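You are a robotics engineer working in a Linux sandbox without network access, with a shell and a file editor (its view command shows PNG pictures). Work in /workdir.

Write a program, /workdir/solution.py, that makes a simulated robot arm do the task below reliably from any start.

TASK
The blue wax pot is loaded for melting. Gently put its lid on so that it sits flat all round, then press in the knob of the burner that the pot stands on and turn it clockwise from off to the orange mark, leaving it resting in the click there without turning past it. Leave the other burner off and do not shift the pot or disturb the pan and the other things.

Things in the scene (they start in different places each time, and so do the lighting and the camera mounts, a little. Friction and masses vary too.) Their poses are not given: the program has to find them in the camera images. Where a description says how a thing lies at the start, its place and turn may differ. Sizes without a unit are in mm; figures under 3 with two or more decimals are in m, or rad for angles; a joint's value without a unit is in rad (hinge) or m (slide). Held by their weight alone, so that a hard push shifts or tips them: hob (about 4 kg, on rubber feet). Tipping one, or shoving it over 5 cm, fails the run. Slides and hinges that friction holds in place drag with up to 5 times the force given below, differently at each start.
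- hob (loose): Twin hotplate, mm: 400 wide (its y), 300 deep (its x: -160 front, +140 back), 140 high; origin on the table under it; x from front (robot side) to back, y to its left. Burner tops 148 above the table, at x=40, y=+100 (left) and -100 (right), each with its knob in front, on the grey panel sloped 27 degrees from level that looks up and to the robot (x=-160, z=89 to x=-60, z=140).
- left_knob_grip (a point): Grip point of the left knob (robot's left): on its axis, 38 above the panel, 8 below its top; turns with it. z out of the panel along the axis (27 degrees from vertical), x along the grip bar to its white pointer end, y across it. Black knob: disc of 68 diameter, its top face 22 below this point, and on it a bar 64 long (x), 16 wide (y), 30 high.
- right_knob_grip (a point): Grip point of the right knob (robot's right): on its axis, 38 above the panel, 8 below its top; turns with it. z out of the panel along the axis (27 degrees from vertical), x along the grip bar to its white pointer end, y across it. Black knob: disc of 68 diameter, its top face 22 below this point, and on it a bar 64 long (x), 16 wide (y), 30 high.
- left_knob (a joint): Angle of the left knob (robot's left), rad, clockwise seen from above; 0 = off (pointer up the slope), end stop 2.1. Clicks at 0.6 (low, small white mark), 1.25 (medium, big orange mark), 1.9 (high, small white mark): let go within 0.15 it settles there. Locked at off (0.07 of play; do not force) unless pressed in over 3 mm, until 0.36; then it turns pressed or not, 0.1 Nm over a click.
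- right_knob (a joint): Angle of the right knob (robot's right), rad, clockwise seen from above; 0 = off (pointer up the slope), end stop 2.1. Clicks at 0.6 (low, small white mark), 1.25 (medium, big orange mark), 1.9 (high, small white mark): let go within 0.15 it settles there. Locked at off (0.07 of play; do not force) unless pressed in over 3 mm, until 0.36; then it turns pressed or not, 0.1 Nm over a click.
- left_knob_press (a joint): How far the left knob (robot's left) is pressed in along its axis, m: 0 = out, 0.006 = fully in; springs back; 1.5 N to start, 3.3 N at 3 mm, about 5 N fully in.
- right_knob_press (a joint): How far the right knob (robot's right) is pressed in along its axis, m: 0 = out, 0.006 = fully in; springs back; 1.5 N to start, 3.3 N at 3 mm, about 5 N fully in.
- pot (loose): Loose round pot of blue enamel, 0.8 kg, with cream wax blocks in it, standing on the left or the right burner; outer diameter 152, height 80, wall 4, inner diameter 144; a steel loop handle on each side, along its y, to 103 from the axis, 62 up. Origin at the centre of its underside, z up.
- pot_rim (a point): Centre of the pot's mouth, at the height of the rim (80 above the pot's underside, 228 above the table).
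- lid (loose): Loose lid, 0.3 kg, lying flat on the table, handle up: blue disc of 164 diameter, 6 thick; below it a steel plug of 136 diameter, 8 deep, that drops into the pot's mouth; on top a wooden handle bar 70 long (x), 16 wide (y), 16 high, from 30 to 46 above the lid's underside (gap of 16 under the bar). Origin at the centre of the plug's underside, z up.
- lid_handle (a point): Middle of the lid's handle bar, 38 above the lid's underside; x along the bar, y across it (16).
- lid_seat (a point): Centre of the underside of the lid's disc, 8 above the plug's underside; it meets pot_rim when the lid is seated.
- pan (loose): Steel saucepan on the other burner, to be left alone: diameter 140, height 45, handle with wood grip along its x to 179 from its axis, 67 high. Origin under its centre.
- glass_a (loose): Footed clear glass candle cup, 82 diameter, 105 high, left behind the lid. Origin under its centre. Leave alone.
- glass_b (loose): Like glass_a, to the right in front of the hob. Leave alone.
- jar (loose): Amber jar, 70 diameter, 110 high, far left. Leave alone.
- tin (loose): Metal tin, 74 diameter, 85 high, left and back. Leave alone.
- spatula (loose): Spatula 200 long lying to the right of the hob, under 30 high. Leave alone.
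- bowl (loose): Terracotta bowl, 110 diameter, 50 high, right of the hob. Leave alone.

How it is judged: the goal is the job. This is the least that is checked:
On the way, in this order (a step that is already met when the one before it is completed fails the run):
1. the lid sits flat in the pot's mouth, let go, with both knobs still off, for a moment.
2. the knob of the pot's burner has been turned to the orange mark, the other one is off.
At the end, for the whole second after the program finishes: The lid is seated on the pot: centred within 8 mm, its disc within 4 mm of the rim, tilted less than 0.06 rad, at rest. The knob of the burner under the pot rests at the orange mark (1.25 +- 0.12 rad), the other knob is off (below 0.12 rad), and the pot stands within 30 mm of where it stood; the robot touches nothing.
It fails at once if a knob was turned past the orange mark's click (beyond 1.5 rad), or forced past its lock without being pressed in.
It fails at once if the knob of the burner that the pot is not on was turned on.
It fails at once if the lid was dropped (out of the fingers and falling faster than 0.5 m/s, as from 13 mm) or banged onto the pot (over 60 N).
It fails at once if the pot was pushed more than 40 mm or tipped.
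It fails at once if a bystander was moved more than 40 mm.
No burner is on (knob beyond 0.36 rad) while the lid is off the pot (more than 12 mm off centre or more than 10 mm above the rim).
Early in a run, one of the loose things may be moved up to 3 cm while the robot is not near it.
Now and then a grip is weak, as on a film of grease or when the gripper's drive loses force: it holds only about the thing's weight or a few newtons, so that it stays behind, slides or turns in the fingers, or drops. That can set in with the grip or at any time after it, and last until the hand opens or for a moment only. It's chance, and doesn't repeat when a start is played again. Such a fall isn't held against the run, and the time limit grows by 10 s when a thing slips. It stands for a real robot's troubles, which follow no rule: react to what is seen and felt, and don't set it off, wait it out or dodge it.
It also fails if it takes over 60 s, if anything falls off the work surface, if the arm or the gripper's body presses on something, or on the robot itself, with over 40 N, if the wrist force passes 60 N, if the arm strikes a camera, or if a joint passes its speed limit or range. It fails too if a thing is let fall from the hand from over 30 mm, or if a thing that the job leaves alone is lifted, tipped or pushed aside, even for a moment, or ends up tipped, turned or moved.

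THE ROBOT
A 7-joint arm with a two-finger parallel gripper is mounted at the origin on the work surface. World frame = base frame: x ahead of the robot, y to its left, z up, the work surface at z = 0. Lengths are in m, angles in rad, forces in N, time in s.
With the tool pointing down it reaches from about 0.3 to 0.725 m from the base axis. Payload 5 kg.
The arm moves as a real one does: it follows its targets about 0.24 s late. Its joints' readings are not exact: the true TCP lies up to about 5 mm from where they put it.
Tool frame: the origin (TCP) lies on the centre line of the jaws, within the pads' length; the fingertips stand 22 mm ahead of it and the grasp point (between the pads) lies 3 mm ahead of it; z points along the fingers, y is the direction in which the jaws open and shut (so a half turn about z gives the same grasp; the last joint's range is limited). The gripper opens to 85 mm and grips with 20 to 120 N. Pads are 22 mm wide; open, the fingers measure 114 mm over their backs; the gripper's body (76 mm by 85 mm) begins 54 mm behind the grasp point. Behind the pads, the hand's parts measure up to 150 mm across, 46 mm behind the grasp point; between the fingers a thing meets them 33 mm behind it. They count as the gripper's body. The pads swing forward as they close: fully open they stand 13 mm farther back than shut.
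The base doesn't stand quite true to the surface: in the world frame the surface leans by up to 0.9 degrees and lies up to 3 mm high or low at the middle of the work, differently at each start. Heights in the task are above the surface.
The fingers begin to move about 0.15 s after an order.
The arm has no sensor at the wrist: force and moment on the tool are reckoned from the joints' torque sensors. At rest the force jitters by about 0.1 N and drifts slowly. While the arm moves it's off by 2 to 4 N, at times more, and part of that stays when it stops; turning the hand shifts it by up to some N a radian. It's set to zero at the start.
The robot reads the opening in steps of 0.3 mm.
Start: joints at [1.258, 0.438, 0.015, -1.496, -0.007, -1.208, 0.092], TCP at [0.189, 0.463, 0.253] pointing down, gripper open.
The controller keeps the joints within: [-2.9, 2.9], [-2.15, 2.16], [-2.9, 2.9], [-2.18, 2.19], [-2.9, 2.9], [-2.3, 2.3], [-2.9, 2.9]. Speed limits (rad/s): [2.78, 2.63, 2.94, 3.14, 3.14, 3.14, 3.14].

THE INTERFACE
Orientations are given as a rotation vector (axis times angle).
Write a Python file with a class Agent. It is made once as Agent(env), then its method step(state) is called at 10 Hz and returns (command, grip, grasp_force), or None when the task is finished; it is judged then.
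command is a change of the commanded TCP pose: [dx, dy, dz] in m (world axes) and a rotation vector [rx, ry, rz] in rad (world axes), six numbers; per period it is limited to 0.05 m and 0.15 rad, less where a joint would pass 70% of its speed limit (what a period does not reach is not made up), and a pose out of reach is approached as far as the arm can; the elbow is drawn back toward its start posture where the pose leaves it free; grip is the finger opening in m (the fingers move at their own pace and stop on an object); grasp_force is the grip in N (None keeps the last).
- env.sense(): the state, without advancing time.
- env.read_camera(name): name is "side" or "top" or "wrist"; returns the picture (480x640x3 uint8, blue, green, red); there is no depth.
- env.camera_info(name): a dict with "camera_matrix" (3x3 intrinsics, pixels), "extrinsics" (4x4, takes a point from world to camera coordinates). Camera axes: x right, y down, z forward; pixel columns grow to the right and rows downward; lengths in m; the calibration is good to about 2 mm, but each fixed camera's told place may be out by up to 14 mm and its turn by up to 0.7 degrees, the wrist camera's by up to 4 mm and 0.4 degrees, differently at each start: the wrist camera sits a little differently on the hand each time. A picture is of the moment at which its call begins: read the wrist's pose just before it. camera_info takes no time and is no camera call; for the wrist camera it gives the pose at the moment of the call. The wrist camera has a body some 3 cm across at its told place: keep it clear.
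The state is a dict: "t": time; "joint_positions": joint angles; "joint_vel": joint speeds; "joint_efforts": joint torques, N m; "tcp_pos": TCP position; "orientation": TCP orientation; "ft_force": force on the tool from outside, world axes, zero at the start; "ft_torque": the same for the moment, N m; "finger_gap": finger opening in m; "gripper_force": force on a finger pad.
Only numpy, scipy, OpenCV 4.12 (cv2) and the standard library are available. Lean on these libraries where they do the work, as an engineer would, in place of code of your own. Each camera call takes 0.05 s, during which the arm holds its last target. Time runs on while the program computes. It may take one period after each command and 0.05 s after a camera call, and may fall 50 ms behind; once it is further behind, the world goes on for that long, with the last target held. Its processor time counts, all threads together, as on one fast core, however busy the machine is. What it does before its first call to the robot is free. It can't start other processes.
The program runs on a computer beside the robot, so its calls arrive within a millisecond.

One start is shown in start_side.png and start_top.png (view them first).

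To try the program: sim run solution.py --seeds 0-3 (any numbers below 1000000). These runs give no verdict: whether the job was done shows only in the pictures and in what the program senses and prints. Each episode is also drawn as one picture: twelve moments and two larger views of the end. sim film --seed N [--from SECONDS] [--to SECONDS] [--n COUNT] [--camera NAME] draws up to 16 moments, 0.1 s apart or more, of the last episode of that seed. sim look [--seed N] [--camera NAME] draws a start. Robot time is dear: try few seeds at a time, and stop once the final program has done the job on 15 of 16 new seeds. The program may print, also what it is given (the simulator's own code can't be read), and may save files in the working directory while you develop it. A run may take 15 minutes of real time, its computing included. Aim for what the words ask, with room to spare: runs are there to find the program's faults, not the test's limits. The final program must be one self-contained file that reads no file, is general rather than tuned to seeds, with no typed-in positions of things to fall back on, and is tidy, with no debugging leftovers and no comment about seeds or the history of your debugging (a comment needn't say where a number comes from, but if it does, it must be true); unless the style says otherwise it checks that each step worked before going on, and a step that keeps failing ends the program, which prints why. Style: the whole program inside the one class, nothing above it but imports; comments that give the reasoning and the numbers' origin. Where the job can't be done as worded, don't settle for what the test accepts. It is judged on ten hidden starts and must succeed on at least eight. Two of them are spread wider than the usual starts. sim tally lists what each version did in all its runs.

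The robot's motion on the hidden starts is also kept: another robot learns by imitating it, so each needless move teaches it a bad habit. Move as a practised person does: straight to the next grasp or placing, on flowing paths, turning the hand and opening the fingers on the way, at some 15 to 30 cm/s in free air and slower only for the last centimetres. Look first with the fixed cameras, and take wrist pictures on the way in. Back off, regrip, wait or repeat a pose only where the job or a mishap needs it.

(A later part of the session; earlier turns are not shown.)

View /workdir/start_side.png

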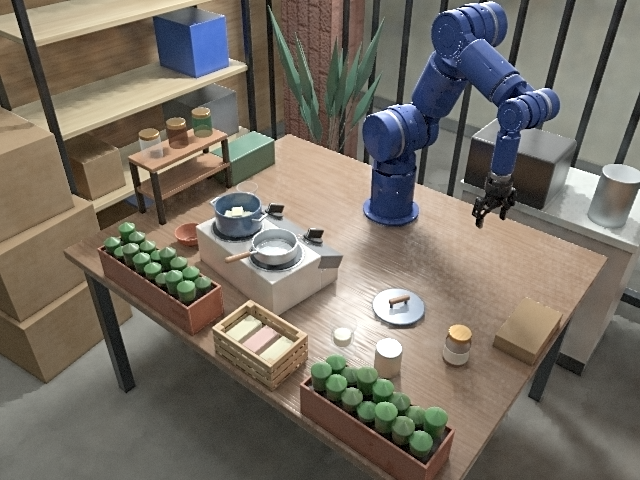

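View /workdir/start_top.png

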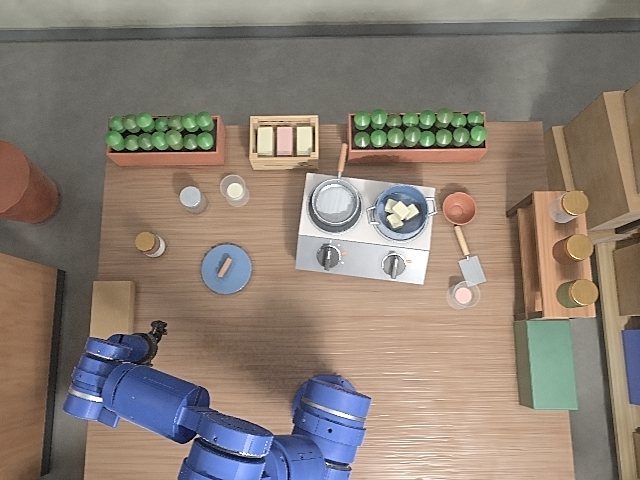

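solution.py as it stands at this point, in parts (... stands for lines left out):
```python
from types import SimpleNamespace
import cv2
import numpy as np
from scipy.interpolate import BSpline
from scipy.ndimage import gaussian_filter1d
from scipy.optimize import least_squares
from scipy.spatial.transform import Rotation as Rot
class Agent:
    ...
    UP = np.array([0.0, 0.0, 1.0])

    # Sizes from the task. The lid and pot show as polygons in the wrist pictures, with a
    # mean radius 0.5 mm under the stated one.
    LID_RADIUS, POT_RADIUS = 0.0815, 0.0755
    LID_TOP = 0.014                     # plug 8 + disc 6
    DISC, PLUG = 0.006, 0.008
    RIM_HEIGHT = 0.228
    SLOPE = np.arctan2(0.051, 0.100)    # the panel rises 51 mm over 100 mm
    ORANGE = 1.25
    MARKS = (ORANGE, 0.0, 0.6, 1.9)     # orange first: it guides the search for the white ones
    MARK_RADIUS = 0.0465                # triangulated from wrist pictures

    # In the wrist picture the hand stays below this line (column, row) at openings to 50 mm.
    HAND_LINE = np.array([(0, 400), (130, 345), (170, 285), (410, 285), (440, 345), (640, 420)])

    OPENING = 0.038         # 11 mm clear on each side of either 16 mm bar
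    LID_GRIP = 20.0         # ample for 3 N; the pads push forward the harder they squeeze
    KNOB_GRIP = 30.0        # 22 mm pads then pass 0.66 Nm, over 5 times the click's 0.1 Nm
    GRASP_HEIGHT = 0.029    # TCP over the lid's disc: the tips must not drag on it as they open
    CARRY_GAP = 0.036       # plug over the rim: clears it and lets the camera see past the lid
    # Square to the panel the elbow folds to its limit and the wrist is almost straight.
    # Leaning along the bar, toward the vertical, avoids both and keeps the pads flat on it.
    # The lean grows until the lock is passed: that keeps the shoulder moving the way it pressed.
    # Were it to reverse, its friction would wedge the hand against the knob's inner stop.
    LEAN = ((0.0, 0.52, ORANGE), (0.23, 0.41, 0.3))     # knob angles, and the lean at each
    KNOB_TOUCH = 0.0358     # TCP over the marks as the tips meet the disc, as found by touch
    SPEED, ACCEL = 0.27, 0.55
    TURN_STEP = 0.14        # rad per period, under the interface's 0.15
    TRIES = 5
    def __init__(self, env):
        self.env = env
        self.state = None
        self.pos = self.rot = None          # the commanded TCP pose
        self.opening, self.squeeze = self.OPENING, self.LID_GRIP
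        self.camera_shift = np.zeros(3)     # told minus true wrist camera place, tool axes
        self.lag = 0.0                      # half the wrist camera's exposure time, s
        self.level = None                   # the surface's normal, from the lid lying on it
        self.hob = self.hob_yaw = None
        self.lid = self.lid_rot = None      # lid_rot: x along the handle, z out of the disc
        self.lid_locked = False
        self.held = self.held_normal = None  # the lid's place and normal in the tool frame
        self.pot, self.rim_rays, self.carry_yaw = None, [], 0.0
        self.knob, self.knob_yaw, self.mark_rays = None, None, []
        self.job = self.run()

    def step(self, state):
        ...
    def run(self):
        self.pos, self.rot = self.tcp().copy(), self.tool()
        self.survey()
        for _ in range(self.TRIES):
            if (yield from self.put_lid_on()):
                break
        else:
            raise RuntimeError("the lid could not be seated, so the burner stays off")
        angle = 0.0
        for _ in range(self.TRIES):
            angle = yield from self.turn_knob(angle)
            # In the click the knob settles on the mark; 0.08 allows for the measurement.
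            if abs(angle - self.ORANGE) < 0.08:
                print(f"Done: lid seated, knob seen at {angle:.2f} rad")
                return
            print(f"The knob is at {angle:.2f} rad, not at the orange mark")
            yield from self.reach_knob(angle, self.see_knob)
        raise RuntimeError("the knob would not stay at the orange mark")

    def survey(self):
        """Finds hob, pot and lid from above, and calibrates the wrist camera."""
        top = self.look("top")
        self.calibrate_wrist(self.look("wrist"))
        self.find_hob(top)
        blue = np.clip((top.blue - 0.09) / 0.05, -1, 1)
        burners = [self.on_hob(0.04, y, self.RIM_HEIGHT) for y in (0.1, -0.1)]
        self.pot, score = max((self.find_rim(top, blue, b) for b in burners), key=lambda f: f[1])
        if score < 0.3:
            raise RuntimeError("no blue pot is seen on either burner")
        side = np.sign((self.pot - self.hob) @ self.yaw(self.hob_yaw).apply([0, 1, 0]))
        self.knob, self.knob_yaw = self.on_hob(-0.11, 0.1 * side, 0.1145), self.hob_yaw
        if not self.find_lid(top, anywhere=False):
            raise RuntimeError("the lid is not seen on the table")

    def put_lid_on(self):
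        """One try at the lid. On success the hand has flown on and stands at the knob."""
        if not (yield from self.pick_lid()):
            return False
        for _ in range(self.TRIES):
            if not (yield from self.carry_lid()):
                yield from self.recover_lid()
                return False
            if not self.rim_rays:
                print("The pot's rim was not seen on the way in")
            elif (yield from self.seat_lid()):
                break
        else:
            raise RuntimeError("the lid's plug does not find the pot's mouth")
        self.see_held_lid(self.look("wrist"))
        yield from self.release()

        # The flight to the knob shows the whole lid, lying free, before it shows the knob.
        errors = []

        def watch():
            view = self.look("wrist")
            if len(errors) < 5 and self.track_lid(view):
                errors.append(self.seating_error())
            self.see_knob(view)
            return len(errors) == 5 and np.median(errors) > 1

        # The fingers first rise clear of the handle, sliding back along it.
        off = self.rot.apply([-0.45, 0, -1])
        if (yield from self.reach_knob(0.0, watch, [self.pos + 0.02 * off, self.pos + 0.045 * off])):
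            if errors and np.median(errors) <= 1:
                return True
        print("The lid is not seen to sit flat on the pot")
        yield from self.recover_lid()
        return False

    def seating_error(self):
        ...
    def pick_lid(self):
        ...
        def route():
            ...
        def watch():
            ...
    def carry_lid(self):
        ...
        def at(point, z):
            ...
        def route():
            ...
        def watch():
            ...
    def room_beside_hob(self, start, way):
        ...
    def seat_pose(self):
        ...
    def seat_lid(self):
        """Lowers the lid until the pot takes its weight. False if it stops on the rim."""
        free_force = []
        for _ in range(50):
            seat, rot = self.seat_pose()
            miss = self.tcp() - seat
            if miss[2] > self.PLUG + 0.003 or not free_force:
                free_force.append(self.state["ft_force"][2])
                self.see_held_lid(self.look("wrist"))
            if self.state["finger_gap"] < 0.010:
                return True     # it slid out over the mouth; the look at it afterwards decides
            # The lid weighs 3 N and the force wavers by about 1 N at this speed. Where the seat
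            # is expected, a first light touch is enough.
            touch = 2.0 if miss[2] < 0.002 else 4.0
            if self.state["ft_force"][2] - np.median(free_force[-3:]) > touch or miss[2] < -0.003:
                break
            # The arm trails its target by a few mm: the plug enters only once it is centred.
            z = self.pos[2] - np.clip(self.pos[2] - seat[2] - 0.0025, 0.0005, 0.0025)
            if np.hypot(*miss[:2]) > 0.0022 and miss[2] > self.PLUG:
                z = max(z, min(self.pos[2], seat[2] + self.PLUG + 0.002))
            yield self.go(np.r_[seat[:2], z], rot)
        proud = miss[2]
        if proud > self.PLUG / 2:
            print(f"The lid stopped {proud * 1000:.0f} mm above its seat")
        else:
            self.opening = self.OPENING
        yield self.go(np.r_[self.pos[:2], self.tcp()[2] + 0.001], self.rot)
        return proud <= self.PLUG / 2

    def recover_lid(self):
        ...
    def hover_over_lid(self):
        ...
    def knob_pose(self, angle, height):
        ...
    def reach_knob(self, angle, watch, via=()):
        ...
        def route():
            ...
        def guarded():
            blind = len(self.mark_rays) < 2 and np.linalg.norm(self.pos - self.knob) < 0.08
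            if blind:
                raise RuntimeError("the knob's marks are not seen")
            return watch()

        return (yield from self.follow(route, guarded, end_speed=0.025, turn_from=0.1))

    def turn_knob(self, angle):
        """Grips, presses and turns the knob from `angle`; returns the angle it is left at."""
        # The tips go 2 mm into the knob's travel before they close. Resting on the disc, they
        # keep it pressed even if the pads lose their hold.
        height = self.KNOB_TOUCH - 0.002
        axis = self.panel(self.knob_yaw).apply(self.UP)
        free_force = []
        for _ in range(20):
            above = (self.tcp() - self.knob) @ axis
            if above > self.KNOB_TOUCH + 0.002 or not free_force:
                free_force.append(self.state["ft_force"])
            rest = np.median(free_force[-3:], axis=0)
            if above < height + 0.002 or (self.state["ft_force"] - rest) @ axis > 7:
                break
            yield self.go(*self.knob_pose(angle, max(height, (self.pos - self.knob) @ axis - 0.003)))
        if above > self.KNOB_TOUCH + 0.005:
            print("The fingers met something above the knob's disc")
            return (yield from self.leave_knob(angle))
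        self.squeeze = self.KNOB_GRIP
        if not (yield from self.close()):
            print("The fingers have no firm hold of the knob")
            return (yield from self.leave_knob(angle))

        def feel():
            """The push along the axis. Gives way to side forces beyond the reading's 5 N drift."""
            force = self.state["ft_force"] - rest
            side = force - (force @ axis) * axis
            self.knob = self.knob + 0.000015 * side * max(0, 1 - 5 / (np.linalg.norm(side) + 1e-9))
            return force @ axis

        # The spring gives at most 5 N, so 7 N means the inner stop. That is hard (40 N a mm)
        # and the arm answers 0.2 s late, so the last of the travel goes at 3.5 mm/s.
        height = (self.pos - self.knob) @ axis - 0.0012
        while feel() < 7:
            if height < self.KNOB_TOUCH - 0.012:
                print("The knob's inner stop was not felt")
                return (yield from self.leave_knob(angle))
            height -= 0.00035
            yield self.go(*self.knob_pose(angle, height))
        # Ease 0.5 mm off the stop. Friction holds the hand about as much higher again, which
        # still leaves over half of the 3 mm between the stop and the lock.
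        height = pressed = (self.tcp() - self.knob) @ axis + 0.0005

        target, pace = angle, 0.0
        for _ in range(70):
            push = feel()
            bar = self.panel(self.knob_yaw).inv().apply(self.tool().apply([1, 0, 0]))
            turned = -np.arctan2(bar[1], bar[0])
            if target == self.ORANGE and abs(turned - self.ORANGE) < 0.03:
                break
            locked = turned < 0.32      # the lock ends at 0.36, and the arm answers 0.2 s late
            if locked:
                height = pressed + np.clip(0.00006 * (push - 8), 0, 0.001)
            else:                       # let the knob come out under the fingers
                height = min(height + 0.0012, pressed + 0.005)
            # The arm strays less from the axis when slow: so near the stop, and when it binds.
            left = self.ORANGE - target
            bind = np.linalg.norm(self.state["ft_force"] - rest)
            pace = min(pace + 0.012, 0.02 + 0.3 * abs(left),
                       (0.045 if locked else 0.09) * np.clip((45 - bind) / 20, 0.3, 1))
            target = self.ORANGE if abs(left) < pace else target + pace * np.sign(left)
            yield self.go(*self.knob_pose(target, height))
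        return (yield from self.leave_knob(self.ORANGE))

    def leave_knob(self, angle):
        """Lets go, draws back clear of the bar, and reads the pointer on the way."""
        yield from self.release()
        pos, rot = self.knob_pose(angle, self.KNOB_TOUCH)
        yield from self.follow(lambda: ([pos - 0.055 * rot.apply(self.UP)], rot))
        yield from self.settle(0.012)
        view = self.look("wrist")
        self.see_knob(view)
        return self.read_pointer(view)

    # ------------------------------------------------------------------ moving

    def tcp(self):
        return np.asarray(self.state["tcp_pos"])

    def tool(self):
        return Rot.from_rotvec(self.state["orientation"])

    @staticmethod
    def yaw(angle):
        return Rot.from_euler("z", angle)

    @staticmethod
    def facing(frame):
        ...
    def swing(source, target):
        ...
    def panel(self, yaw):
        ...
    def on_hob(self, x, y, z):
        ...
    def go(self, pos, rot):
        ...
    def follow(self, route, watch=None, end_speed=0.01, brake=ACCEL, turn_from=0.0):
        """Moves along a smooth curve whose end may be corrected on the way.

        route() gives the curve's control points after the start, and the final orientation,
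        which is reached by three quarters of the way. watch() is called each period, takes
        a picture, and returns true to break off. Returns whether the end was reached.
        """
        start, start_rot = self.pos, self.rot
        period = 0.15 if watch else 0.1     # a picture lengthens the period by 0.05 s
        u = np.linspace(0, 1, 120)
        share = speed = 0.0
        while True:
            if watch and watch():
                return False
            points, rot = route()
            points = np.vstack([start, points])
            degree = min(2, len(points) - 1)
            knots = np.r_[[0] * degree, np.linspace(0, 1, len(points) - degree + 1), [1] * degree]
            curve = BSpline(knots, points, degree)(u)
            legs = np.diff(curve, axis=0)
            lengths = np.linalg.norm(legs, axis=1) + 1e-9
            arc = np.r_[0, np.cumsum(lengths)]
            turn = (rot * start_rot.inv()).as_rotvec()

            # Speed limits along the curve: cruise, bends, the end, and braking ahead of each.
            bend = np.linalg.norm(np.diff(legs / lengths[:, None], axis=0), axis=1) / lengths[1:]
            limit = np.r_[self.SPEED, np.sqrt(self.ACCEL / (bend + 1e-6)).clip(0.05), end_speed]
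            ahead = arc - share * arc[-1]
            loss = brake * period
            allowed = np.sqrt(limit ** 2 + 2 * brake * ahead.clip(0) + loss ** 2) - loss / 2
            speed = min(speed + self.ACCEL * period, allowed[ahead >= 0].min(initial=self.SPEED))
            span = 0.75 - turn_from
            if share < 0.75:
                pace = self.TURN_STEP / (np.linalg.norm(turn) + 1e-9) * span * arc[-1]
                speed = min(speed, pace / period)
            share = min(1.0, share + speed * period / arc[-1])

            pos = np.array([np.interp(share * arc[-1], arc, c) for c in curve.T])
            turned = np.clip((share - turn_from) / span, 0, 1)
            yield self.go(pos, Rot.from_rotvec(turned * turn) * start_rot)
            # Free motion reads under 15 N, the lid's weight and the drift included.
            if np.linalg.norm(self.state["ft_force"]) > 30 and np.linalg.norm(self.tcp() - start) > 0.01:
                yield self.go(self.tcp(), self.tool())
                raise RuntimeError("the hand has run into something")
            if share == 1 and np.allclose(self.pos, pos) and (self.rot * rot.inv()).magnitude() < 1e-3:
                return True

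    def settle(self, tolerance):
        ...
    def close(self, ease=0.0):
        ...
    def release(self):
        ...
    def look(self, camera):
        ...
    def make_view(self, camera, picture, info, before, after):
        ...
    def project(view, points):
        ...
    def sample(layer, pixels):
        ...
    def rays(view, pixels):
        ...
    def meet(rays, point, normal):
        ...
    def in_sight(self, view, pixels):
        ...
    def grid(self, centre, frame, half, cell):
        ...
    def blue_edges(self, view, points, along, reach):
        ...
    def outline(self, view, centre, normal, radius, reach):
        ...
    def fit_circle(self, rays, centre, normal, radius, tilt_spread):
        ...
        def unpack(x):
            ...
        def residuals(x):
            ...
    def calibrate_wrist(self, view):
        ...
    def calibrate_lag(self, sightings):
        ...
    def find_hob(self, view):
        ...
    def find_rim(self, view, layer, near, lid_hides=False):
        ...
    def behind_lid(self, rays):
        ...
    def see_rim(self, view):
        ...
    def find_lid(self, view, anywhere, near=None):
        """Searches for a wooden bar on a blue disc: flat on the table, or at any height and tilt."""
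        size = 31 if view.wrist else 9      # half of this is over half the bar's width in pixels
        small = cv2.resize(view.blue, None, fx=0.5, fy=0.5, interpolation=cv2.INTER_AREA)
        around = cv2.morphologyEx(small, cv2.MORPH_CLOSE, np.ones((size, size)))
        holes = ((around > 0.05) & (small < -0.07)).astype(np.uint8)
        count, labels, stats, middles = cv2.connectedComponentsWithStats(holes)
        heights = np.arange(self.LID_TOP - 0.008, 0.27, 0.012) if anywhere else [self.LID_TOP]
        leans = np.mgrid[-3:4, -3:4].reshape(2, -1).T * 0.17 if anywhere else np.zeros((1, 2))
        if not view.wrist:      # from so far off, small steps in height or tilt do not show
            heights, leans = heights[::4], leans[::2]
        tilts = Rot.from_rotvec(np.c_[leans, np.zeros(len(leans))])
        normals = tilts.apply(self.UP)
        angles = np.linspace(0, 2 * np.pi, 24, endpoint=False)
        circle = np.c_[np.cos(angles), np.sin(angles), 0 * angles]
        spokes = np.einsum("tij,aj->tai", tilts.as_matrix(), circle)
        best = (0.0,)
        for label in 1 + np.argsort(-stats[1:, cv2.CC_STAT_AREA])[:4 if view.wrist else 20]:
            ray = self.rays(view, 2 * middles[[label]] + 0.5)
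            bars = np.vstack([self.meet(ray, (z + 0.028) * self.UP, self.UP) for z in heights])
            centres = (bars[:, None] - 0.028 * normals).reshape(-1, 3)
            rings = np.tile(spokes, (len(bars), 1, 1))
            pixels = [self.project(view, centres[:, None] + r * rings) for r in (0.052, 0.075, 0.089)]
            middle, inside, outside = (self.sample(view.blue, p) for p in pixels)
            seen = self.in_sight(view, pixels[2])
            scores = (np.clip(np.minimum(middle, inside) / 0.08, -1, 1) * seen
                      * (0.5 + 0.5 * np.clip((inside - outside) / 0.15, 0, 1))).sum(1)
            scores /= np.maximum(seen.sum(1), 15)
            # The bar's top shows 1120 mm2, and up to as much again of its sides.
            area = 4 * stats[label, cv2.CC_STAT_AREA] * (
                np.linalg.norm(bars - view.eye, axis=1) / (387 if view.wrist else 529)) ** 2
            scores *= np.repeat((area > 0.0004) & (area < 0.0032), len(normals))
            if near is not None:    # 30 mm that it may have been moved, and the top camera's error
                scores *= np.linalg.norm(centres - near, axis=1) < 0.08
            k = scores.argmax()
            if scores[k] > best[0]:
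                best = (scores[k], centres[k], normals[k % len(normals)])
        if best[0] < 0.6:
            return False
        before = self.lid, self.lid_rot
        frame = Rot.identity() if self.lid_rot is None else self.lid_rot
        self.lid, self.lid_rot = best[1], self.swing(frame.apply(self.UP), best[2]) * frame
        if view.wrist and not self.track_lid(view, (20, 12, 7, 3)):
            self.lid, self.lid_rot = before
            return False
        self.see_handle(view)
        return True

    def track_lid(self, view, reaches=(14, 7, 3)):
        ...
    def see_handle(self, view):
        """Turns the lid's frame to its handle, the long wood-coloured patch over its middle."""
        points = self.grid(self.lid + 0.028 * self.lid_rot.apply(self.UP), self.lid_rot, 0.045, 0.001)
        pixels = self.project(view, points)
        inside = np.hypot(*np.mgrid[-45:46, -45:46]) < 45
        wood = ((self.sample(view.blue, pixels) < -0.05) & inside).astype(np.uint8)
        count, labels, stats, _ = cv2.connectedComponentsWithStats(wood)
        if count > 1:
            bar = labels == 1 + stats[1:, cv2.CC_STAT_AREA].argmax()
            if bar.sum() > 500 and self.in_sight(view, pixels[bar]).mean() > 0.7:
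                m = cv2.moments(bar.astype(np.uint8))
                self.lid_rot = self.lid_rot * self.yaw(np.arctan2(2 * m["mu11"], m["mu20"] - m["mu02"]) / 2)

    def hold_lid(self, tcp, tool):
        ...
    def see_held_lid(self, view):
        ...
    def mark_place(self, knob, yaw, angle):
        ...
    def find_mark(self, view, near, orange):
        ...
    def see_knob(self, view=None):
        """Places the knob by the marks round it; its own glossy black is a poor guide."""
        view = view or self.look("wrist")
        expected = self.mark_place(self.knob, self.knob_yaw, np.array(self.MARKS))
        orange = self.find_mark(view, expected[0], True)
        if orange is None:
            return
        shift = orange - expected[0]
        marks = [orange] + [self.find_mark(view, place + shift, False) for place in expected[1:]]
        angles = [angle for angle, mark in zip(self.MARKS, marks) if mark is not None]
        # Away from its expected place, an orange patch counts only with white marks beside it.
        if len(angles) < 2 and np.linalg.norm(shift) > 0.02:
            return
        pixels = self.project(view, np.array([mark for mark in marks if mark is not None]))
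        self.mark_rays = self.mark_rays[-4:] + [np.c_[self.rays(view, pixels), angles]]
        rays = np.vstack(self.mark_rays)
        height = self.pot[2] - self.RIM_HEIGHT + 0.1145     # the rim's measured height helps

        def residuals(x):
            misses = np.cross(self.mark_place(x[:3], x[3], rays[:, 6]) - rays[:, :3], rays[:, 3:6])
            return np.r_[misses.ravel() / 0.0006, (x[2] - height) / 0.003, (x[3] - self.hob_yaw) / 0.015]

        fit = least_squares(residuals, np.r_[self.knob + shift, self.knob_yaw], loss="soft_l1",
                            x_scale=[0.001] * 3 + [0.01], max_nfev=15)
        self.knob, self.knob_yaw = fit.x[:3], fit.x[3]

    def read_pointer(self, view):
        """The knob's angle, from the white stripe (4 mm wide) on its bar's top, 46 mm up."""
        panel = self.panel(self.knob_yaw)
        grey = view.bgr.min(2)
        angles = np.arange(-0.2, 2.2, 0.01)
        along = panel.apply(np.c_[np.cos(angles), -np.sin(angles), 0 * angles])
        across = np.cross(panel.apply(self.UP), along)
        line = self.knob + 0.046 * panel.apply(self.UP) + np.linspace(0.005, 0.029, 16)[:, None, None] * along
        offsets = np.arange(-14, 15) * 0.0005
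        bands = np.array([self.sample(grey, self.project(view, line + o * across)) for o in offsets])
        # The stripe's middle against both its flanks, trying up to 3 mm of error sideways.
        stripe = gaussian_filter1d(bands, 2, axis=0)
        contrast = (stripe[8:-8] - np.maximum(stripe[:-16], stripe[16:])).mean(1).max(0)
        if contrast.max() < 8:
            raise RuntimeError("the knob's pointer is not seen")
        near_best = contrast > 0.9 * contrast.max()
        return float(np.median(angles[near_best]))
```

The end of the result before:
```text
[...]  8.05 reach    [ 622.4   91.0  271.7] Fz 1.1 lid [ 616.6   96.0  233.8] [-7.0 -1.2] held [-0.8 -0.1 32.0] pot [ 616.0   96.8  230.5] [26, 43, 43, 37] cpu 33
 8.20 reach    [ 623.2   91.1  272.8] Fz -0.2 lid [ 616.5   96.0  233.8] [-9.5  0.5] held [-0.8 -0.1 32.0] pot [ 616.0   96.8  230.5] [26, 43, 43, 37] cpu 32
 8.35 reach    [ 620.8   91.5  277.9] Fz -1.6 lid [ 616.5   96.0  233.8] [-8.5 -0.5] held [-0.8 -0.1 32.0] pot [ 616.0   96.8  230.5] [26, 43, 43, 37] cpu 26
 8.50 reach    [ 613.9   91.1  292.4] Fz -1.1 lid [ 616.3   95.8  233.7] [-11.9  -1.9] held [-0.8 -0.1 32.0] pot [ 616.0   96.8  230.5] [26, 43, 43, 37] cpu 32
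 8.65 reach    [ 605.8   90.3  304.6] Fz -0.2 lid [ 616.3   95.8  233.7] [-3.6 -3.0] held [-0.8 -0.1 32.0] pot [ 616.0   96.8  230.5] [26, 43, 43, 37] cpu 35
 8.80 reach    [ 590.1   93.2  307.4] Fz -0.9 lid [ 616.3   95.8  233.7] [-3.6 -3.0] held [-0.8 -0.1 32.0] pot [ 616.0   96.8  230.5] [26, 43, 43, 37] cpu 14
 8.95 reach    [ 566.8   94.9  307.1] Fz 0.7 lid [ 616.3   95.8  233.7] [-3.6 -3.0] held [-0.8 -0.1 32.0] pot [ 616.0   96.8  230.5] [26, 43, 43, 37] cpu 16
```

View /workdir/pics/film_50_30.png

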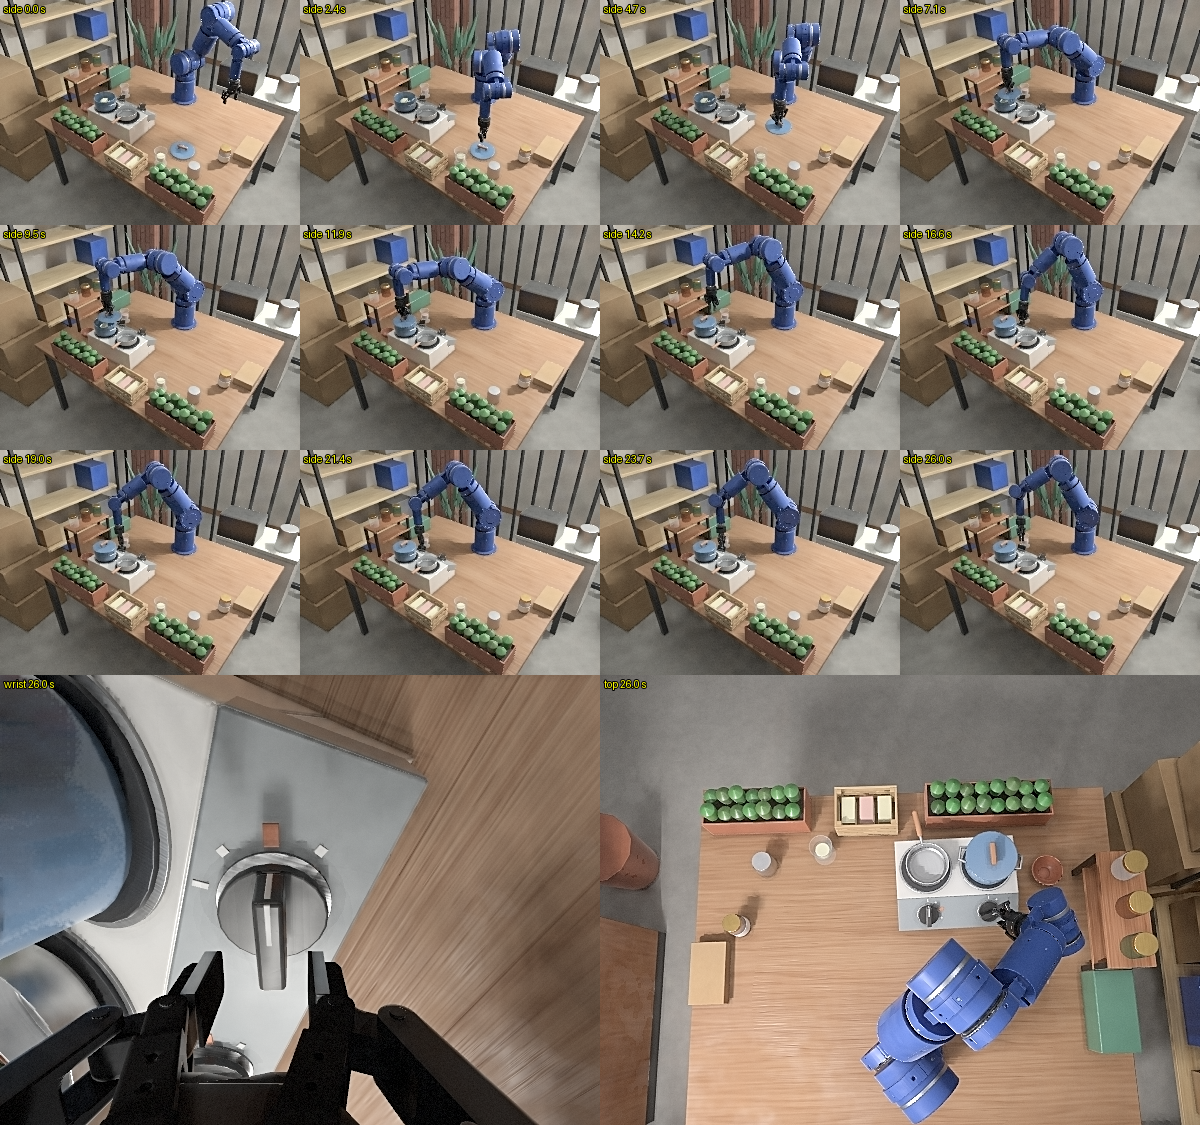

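```bash
cd /workdir && python3 - <<'E'
s=open('solution.py').read()
old=s[s.index('    def turn_knob'):s.index('    def leave_knob')]
new='''    def turn_knob(self, angle):
        """Grips, presses and turns the knob from `angle`; returns the angle it is left at."""
        if not (yield from self.grip_knob(angle)):
            return (yield from self.leave_knob(angle))
        if angle > 0.45:        # a second try, clear of the lock: no need to press
            pressed = self.over_panel(self.pos) - 0.002
        elif (yield from self.press_knob(angle)):
            # Ease 0.5 mm off the stop. Friction holds the hand up to 1 mm higher again, which
            # still leaves half of the 3 mm between the stop and the lock.
            pressed = self.over_panel(self.tcp()) + 0.0005
        else:
            return (yield from self.leave_knob(angle))

        target, pace, height = angle, 0.0, self.over_panel(self.pos)
        for _ in range(70):
            push = self.feel_knob()
            bar = self.panel(self.knob_yaw).inv().apply(self.tool().apply([1, 0, 0]))
            turned = -np.arctan2(bar[1], bar[0])
            # The hand is still closing on its target here, and never aims beyond the mark.
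            if target == self.ORANGE and abs(turned - self.ORANGE) < 0.03:
                break
            locked = turned < 0.32      # the lock ends at 0.36, and the arm answers 0.2 s late
            if locked:                  # give up to 1 mm if the hand bears on the stop
                height = pressed + np.clip(0.00006 * (push - 8), 0, 0.001)
            else:                       # let the knob come out under the fingers
                height = min(height + 0.0012, pressed + 0.005)
            # The arm strays less from the axis when slow: so near the stop, and when it binds.
            left = self.ORANGE - target
            bind = np.linalg.norm(self.state["ft_force"] - self.free_force)
            pace = min(pace + 0.012, 0.02 + 0.3 * abs(left),
                       (0.045 if locked else 0.09) * np.clip((45 - bind) / 20, 0.3, 1))
            target = self.ORANGE if abs(left) < pace else target + pace * np.sign(left)
            yield self.go(*self.knob_pose(target, height))
        return (yield from self.leave_knob(target))

    def grip_knob(self, angle):
        """Lowers the fingertips onto the knob's disc and closes on the bar; true if they hold it."""
        # The tips aim 2 mm into the knob's travel before they close. Resting on the disc, they
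        # keep it pressed even if the pads lose their hold.
        lowest, readings = self.KNOB_TOUCH - 0.002, []
        for _ in range(20):
            height = self.over_panel(self.tcp())
            if height > self.KNOB_TOUCH + 0.002 or not readings:
                readings.append(self.state["ft_force"])
                self.free_force = np.median(readings[-3:], axis=0)
            if height < self.KNOB_TOUCH or self.feel_knob() > 7:
                break
            yield self.go(*self.knob_pose(angle, max(lowest, self.over_panel(self.pos) - 0.003)))
        if height > self.KNOB_TOUCH + 0.005:
            print("The fingers met something above the knob's disc")
            return False
        self.squeeze = self.KNOB_GRIP
        if not (yield from self.close()):
            print("The fingers have no firm hold of the knob")
            return False
        return True

    def press_knob(self, angle):
        """Presses the knob in until its inner stop is felt; false if it is not."""
        # The spring gives at most 5 N, so 7 N means the stop. That is hard (measured 40 N a mm)
        # and the arm answers 0.2 s late, so the last of the travel goes at 3.5 mm/s.
        height = self.over_panel(self.pos) - 0.0012
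        while self.feel_knob() < 7:
            if height < self.KNOB_TOUCH - 0.012:    # twice the knob's travel
                print("The knob's inner stop was not felt")
                return False
            height -= 0.00035
            yield self.go(*self.knob_pose(angle, height))
        return True

    def feel_knob(self):
        """The push along the knob's axis. Gives way to side forces beyond the reading's 5 N drift."""
        axis = self.panel(self.knob_yaw).apply(self.UP)
        force = self.state["ft_force"] - self.free_force
        side = force - (force @ axis) * axis
        self.knob = self.knob + 0.000015 * side * max(0, 1 - 5 / (np.linalg.norm(side) + 1e-9))
        return force @ axis

    def over_panel(self, point):
        return (point - self.knob) @ self.panel(self.knob_yaw).apply(self.UP)

'''
s=s.replace(old,new)
s=s.replace("        self.job = self.run()","        self.free_force = np.zeros(3)       # the force reading just before the knob is touched\n        self.job = self.run()")
s=s.replace('''        free_force = []
        for _ in range(50):''','''        readings = []
        for _ in range(50):''').replace('''or not free_force:
                free_force.append(self.state["ft_force"][2])''','''or not readings:
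                readings.append(self.state["ft_force"][2])''').replace("np.median(free_force[-3:]) > touch","np.median(readings[-3:]) > touch")
s=s.replace("count, labels, stats, middles = cv2.connectedComponentsWithStats(holes)","_, _, stats, middles = cv2.connectedComponentsWithStats(holes)")
s=s.replace("KNOB_GRIP = 30.0        # 22 mm pads then pass 0.66 Nm, over 5 times the click's 0.1 Nm","KNOB_GRIP = 30.0        # 22 mm pads then pass 0.66 Nm; a click takes 0.1, at worst 0.5 Nm")
open('solution.py','w').write(s)
E
awk 'length>104{print FILENAME": "FNR": "length}' solution.py; python3 -m pyflakes solution.py 2>&1 | head; grep -n "free_force\|print(" solution.py; cat solution.py dev_tail.py inj.py > dev.py; sim run dev.py --seeds 31-32
```

```text
solution.py: 519: 105
solution.py: 835: 108
solution.py: 895: 105
solution.py: 908: 110
69:        self.free_force = np.zeros(3)       # the force reading just before the knob is touched
77:            print(f"Stopped at {state['t']:.1f} s: {reason}")
96:                print(f"Done: lid seated, knob seen at {angle:.2f} rad")
98:            print(f"The knob is at {angle:.2f} rad, not at the orange mark")
126:                print("The pot's rim was not seen on the way in")
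149:        print("The lid is not seen to sit flat on the pot")
193:            print("The lid is not where it was seen")
204:            print("The fingers have no firm hold of the lid's handle")
290:            print(f"The lid stopped {proud * 1000:.0f} mm above its seat")
298:        print("Looking for the lid again")
380:            bind = np.linalg.norm(self.state["ft_force"] - self.free_force)
396:                self.free_force = np.median(readings[-3:], axis=0)
401:            print("The fingers met something above the knob's disc")
405:            print("The fingers have no firm hold of the knob")
416:                print("The knob's inner stop was not felt")
425:        force = self.state["ft_force"] - self.free_force
seed 31: ran (28.35 s, 0.3 s of it while the program computed)
  peaks (forces smoothed over 0.04 s; joint_speed as a share of its limit): {'wrist_N': 25.89, 'joint_speed': 0.38}
  printed:
    The lid is not seen to sit flat on the pot
    Looking for the lid again
    The knob is at 0.63 rad, not at the orange mark
    Done: lid seated, knob seen at 1.25 rad
    id 18689 t 26.8 lag 0.0 seat [[-0.0, 1.0, 4.3, 8.3], [-0.2, 0.8, 4.2, 9.7], [-0.1, 0.8, 4.1, 1.7]] rim [54, 46, 36, 35, 39, 54]
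    F {'relea': 14, 'turn_/turn_/grip_/close': 15, 'turn_/turn_': 26}
seed 32: ran (27.38 s, 0.18 s of it while the program computed)
  peaks (forces smoothed over 0.04 s; joint_speed as a share of its limit): {'wrist_N': 26.72, 'joint_speed': 0.38}
  printed:
    The lid stopped 5 mm above its seat
    The knob is at 0.61 rad, not at the orange mark
    Done: lid seated, knob seen at 1.24 rad
    id 21167 t 25.9 lag 9.5 seat [[0.0, -0.5, 5.4, 6.2], [-0.1, -0.7, 5.9, 11.2], [-0.0, -0.7, 6.0, 13.9]] rim [40, 51, 59, 39, 24, 22]
    F {'carry': 25, 'relea': 13, 'turn_/turn_/grip_/close': 30, 'turn_/turn_': 23}
seed 31 drawn, picture: /workdir/pics/film_52_31.png
seed 32 drawn, picture: /workdir/pics/film_52_32.png
2 run
```

```bash
cd /workdir && python3 - <<'E'
s=open('solution.py').read()
def rep(a,b):
    global s
    assert s.count(a)==1,a
    s=s.replace(a,b)
rep('''            if np.linalg.norm(self.state["ft_force"]) > 30 and np.linalg.norm(self.tcp() - start) > 0.01:
''','''            under_way = np.linalg.norm(self.tcp() - start) > 0.01
            if under_way and np.linalg.norm(self.state["ft_force"]) > 30:
''')
rep('''                self.lid_rot = self.lid_rot * self.yaw(np.arctan2(2 * m["mu11"], m["mu20"] - m["mu02"]) / 2)
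''','''                skew = np.arctan2(2 * m["mu11"], m["mu20"] - m["mu02"]) / 2
                self.lid_rot = self.lid_rot * self.yaw(skew)
''')
rep('''            return np.r_[misses.ravel() / 0.0006, (x[2] - height) / 0.003, (x[3] - self.hob_yaw) / 0.015]
''','''            priors = (x[2] - height) / 0.003, (x[3] - self.hob_yaw) / 0.015
            return np.r_[misses.ravel() / 0.0006, priors]
''')
rep('''        line = self.knob + 0.046 * panel.apply(self.UP) + np.linspace(0.005, 0.029, 16)[:, None, None] * along
''','''        top = self.knob + 0.046 * panel.apply(self.UP)
        line = top + np.linspace(0.005, 0.029, 16)[:, None, None] * along
''')
rep('''        self.knob, self.knob_yaw = self.on_hob(-0.11, 0.1 * side, 0.1145), self.hob_yaw
''','''        # The knob stands half way up the panel, in front of its burner.
        self.knob, self.knob_yaw = self.on_hob(-0.11, 0.1 * side, self.KNOB_HEIGHT), self.hob_yaw
''')
rep("self.RIM_HEIGHT + 0.1145     #","self.RIM_HEIGHT + self.KNOB_HEIGHT     #")
rep("    RIM_HEIGHT = 0.228\n","    RIM_HEIGHT = 0.228\n    KNOB_HEIGHT = 0.1145                # the panel's middle, between 89 and 140 mm\n")
rep('''            raise RuntimeError("the lid could not be seated, so the burner stays off")''','''            raise RuntimeError("the lid could not be seated, so the burner stays off")''')
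rep('''        print("Looking for the lid again")
''','')
rep('''            if not (yield from self.carry_lid()):
''','''            if not (yield from self.carry_lid()):
                print("The lid has slipped from the fingers")
''')
open('solution.py','w').write(s)
E
sed -n 1,85p solution.py; sim run solution.py --seeds 100-103
```

```text
from types import SimpleNamespace

import cv2
import numpy as np
from scipy.interpolate import BSpline
from scipy.ndimage import gaussian_filter1d
from scipy.optimize import least_squares
from scipy.spatial.transform import Rotation as Rot


class Agent:
    """Puts the lid on the wax pot, then turns that burner's knob to the orange mark.

    The top camera gives the layout to about 2 cm. The lid's plug has only 4 mm of play in
    the pot, so lid, rim and knob are each measured again by the wrist camera on the way in.
    Its errors, and those of the joint readings, are nearly the same for the lid in the hand
    and the rim just below it, and so cancel. Touch ends the seating and the press.

    The job is one generator that yields a command per period. Lengths are in m. The lid's
    place is the centre of its disc's top face, the knob's is where its axis meets the panel.
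    """

    UP = np.array([0.0, 0.0, 1.0])

    # Sizes from the task. The lid and pot show as polygons in the wrist pictures, with a
    # mean radius 0.5 mm under the stated one.
    LID_RADIUS, POT_RADIUS = 0.0815, 0.0755
    LID_TOP = 0.014                     # plug 8 + disc 6
    DISC, PLUG = 0.006, 0.008
    RIM_HEIGHT = 0.228
    KNOB_HEIGHT = 0.1145                # the panel's middle, between 89 and 140 mm
    SLOPE = np.arctan2(0.051, 0.100)    # the panel rises 51 mm over 100 mm
    ORANGE = 1.25
    MARKS = (ORANGE, 0.0, 0.6, 1.9)     # orange first: it guides the search for the white ones
    MARK_RADIUS = 0.0465                # triangulated from wrist pictures

    # In the wrist picture the hand stays below this line (column, row) at openings to 50 mm.
    HAND_LINE = np.array([(0, 400), (130, 345), (170, 285), (410, 285), (440, 345), (640, 420)])

    OPENING = 0.038         # 11 mm clear on each side of either 16 mm bar
    LID_GRIP = 20.0         # ample for 3 N; the pads push forward the harder they squeeze
    KNOB_GRIP = 30.0        # 22 mm pads then pass 0.66 Nm; a click takes 0.1, at worst 0.5 Nm
    GRASP_HEIGHT = 0.029    # TCP over the lid's disc: the tips must not drag on it as they open
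    CARRY_GAP = 0.036       # plug over the rim: clears it and lets the camera see past the lid
    # Square to the panel the elbow folds to its limit and the wrist is almost straight.
    # Leaning along the bar, toward the vertical, avoids both and keeps the pads flat on it.
    # The lean grows until the lock is passed: that keeps the shoulder moving the way it pressed.
    # Were it to reverse, its friction would wedge the hand against the knob's inner stop.
    LEAN = ((0.0, 0.52, ORANGE), (0.23, 0.41, 0.3))     # knob angles, and the lean at each
    KNOB_TOUCH = 0.0358     # TCP over the marks as the tips meet the disc, as found by touch

    SPEED, ACCEL = 0.27, 0.55
    TURN_STEP = 0.14        # rad per period, under the interface's 0.15
    TRIES = 5

    def __init__(self, env):
        self.env = env
        self.state = None
        self.pos = self.rot = None          # the commanded TCP pose
        self.opening, self.squeeze = self.OPENING, self.LID_GRIP
        self.camera_shift = np.zeros(3)     # told minus true wrist camera place, tool axes
        self.lag = 0.0                      # half the wrist camera's exposure time, s
        self.level = None                   # the surface's normal, from the lid lying on it
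        self.hob = self.hob_yaw = None
        self.lid = self.lid_rot = None      # lid_rot: x along the handle, z out of the disc
        self.lid_locked = False
        self.held = self.held_normal = None  # the lid's place and normal in the tool frame
        self.pot, self.rim_rays, self.carry_yaw = None, [], 0.0
        self.knob, self.knob_yaw, self.mark_rays = None, None, []
        self.free_force = np.zeros(3)       # the force reading just before the knob is touched
        self.job = self.run()

    def step(self, state):
        self.state = state
        try:
            command = next(self.job, None)
        except RuntimeError as reason:
            print(f"Stopped at {state['t']:.1f} s: {reason}")
            return None
        return None if command is None else (command, self.opening, self.squeeze)

    # ------------------------------------------------------------------ the job

    def run(self):
        self.pos, self.rot = self.tcp().copy(), self.tool()
seed 100: ran (17.59 s, 0.09 s of it while the program computed)
  peaks (forces smoothed over 0.04 s; joint_speed as a share of its limit): {'wrist_N': 22.31, 'joint_speed': 0.4}
  printed:
    Done: lid seated, knob seen at 1.25 rad
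seed 101: ran (18.37 s, 0.12 s of it while the program computed)
  peaks (forces smoothed over 0.04 s; joint_speed as a share of its limit): {'wrist_N': 21.79, 'joint_speed': 0.4}
  printed:
    Done: lid seated, knob seen at 1.24 rad
seed 102: ran (18.17 s, 0.07 s of it while the program computed)
  peaks (forces smoothed over 0.04 s; joint_speed as a share of its limit): {'wrist_N': 39.39, 'joint_speed': 0.39}
  printed:
    Done: lid seated, knob seen at 1.25 rad
seed 103: ran (17.52 s, 0.07 s of it while the program computed)
  peaks (forces smoothed over 0.04 s; joint_speed as a share of its limit): {'wrist_N': 25.5, 'joint_speed': 0.38}
  printed:
    Done: lid seated, knob seen at 1.23 rad
seed 100 drawn, picture: /workdir/pics/film_56_100.png
seed 101 drawn, picture: /workdir/pics/film_56_101.png
seed 102 drawn, picture: /workdir/pics/film_56_102.png
seed 103 drawn, picture: /workdir/pics/film_56_103.png
4 run
```

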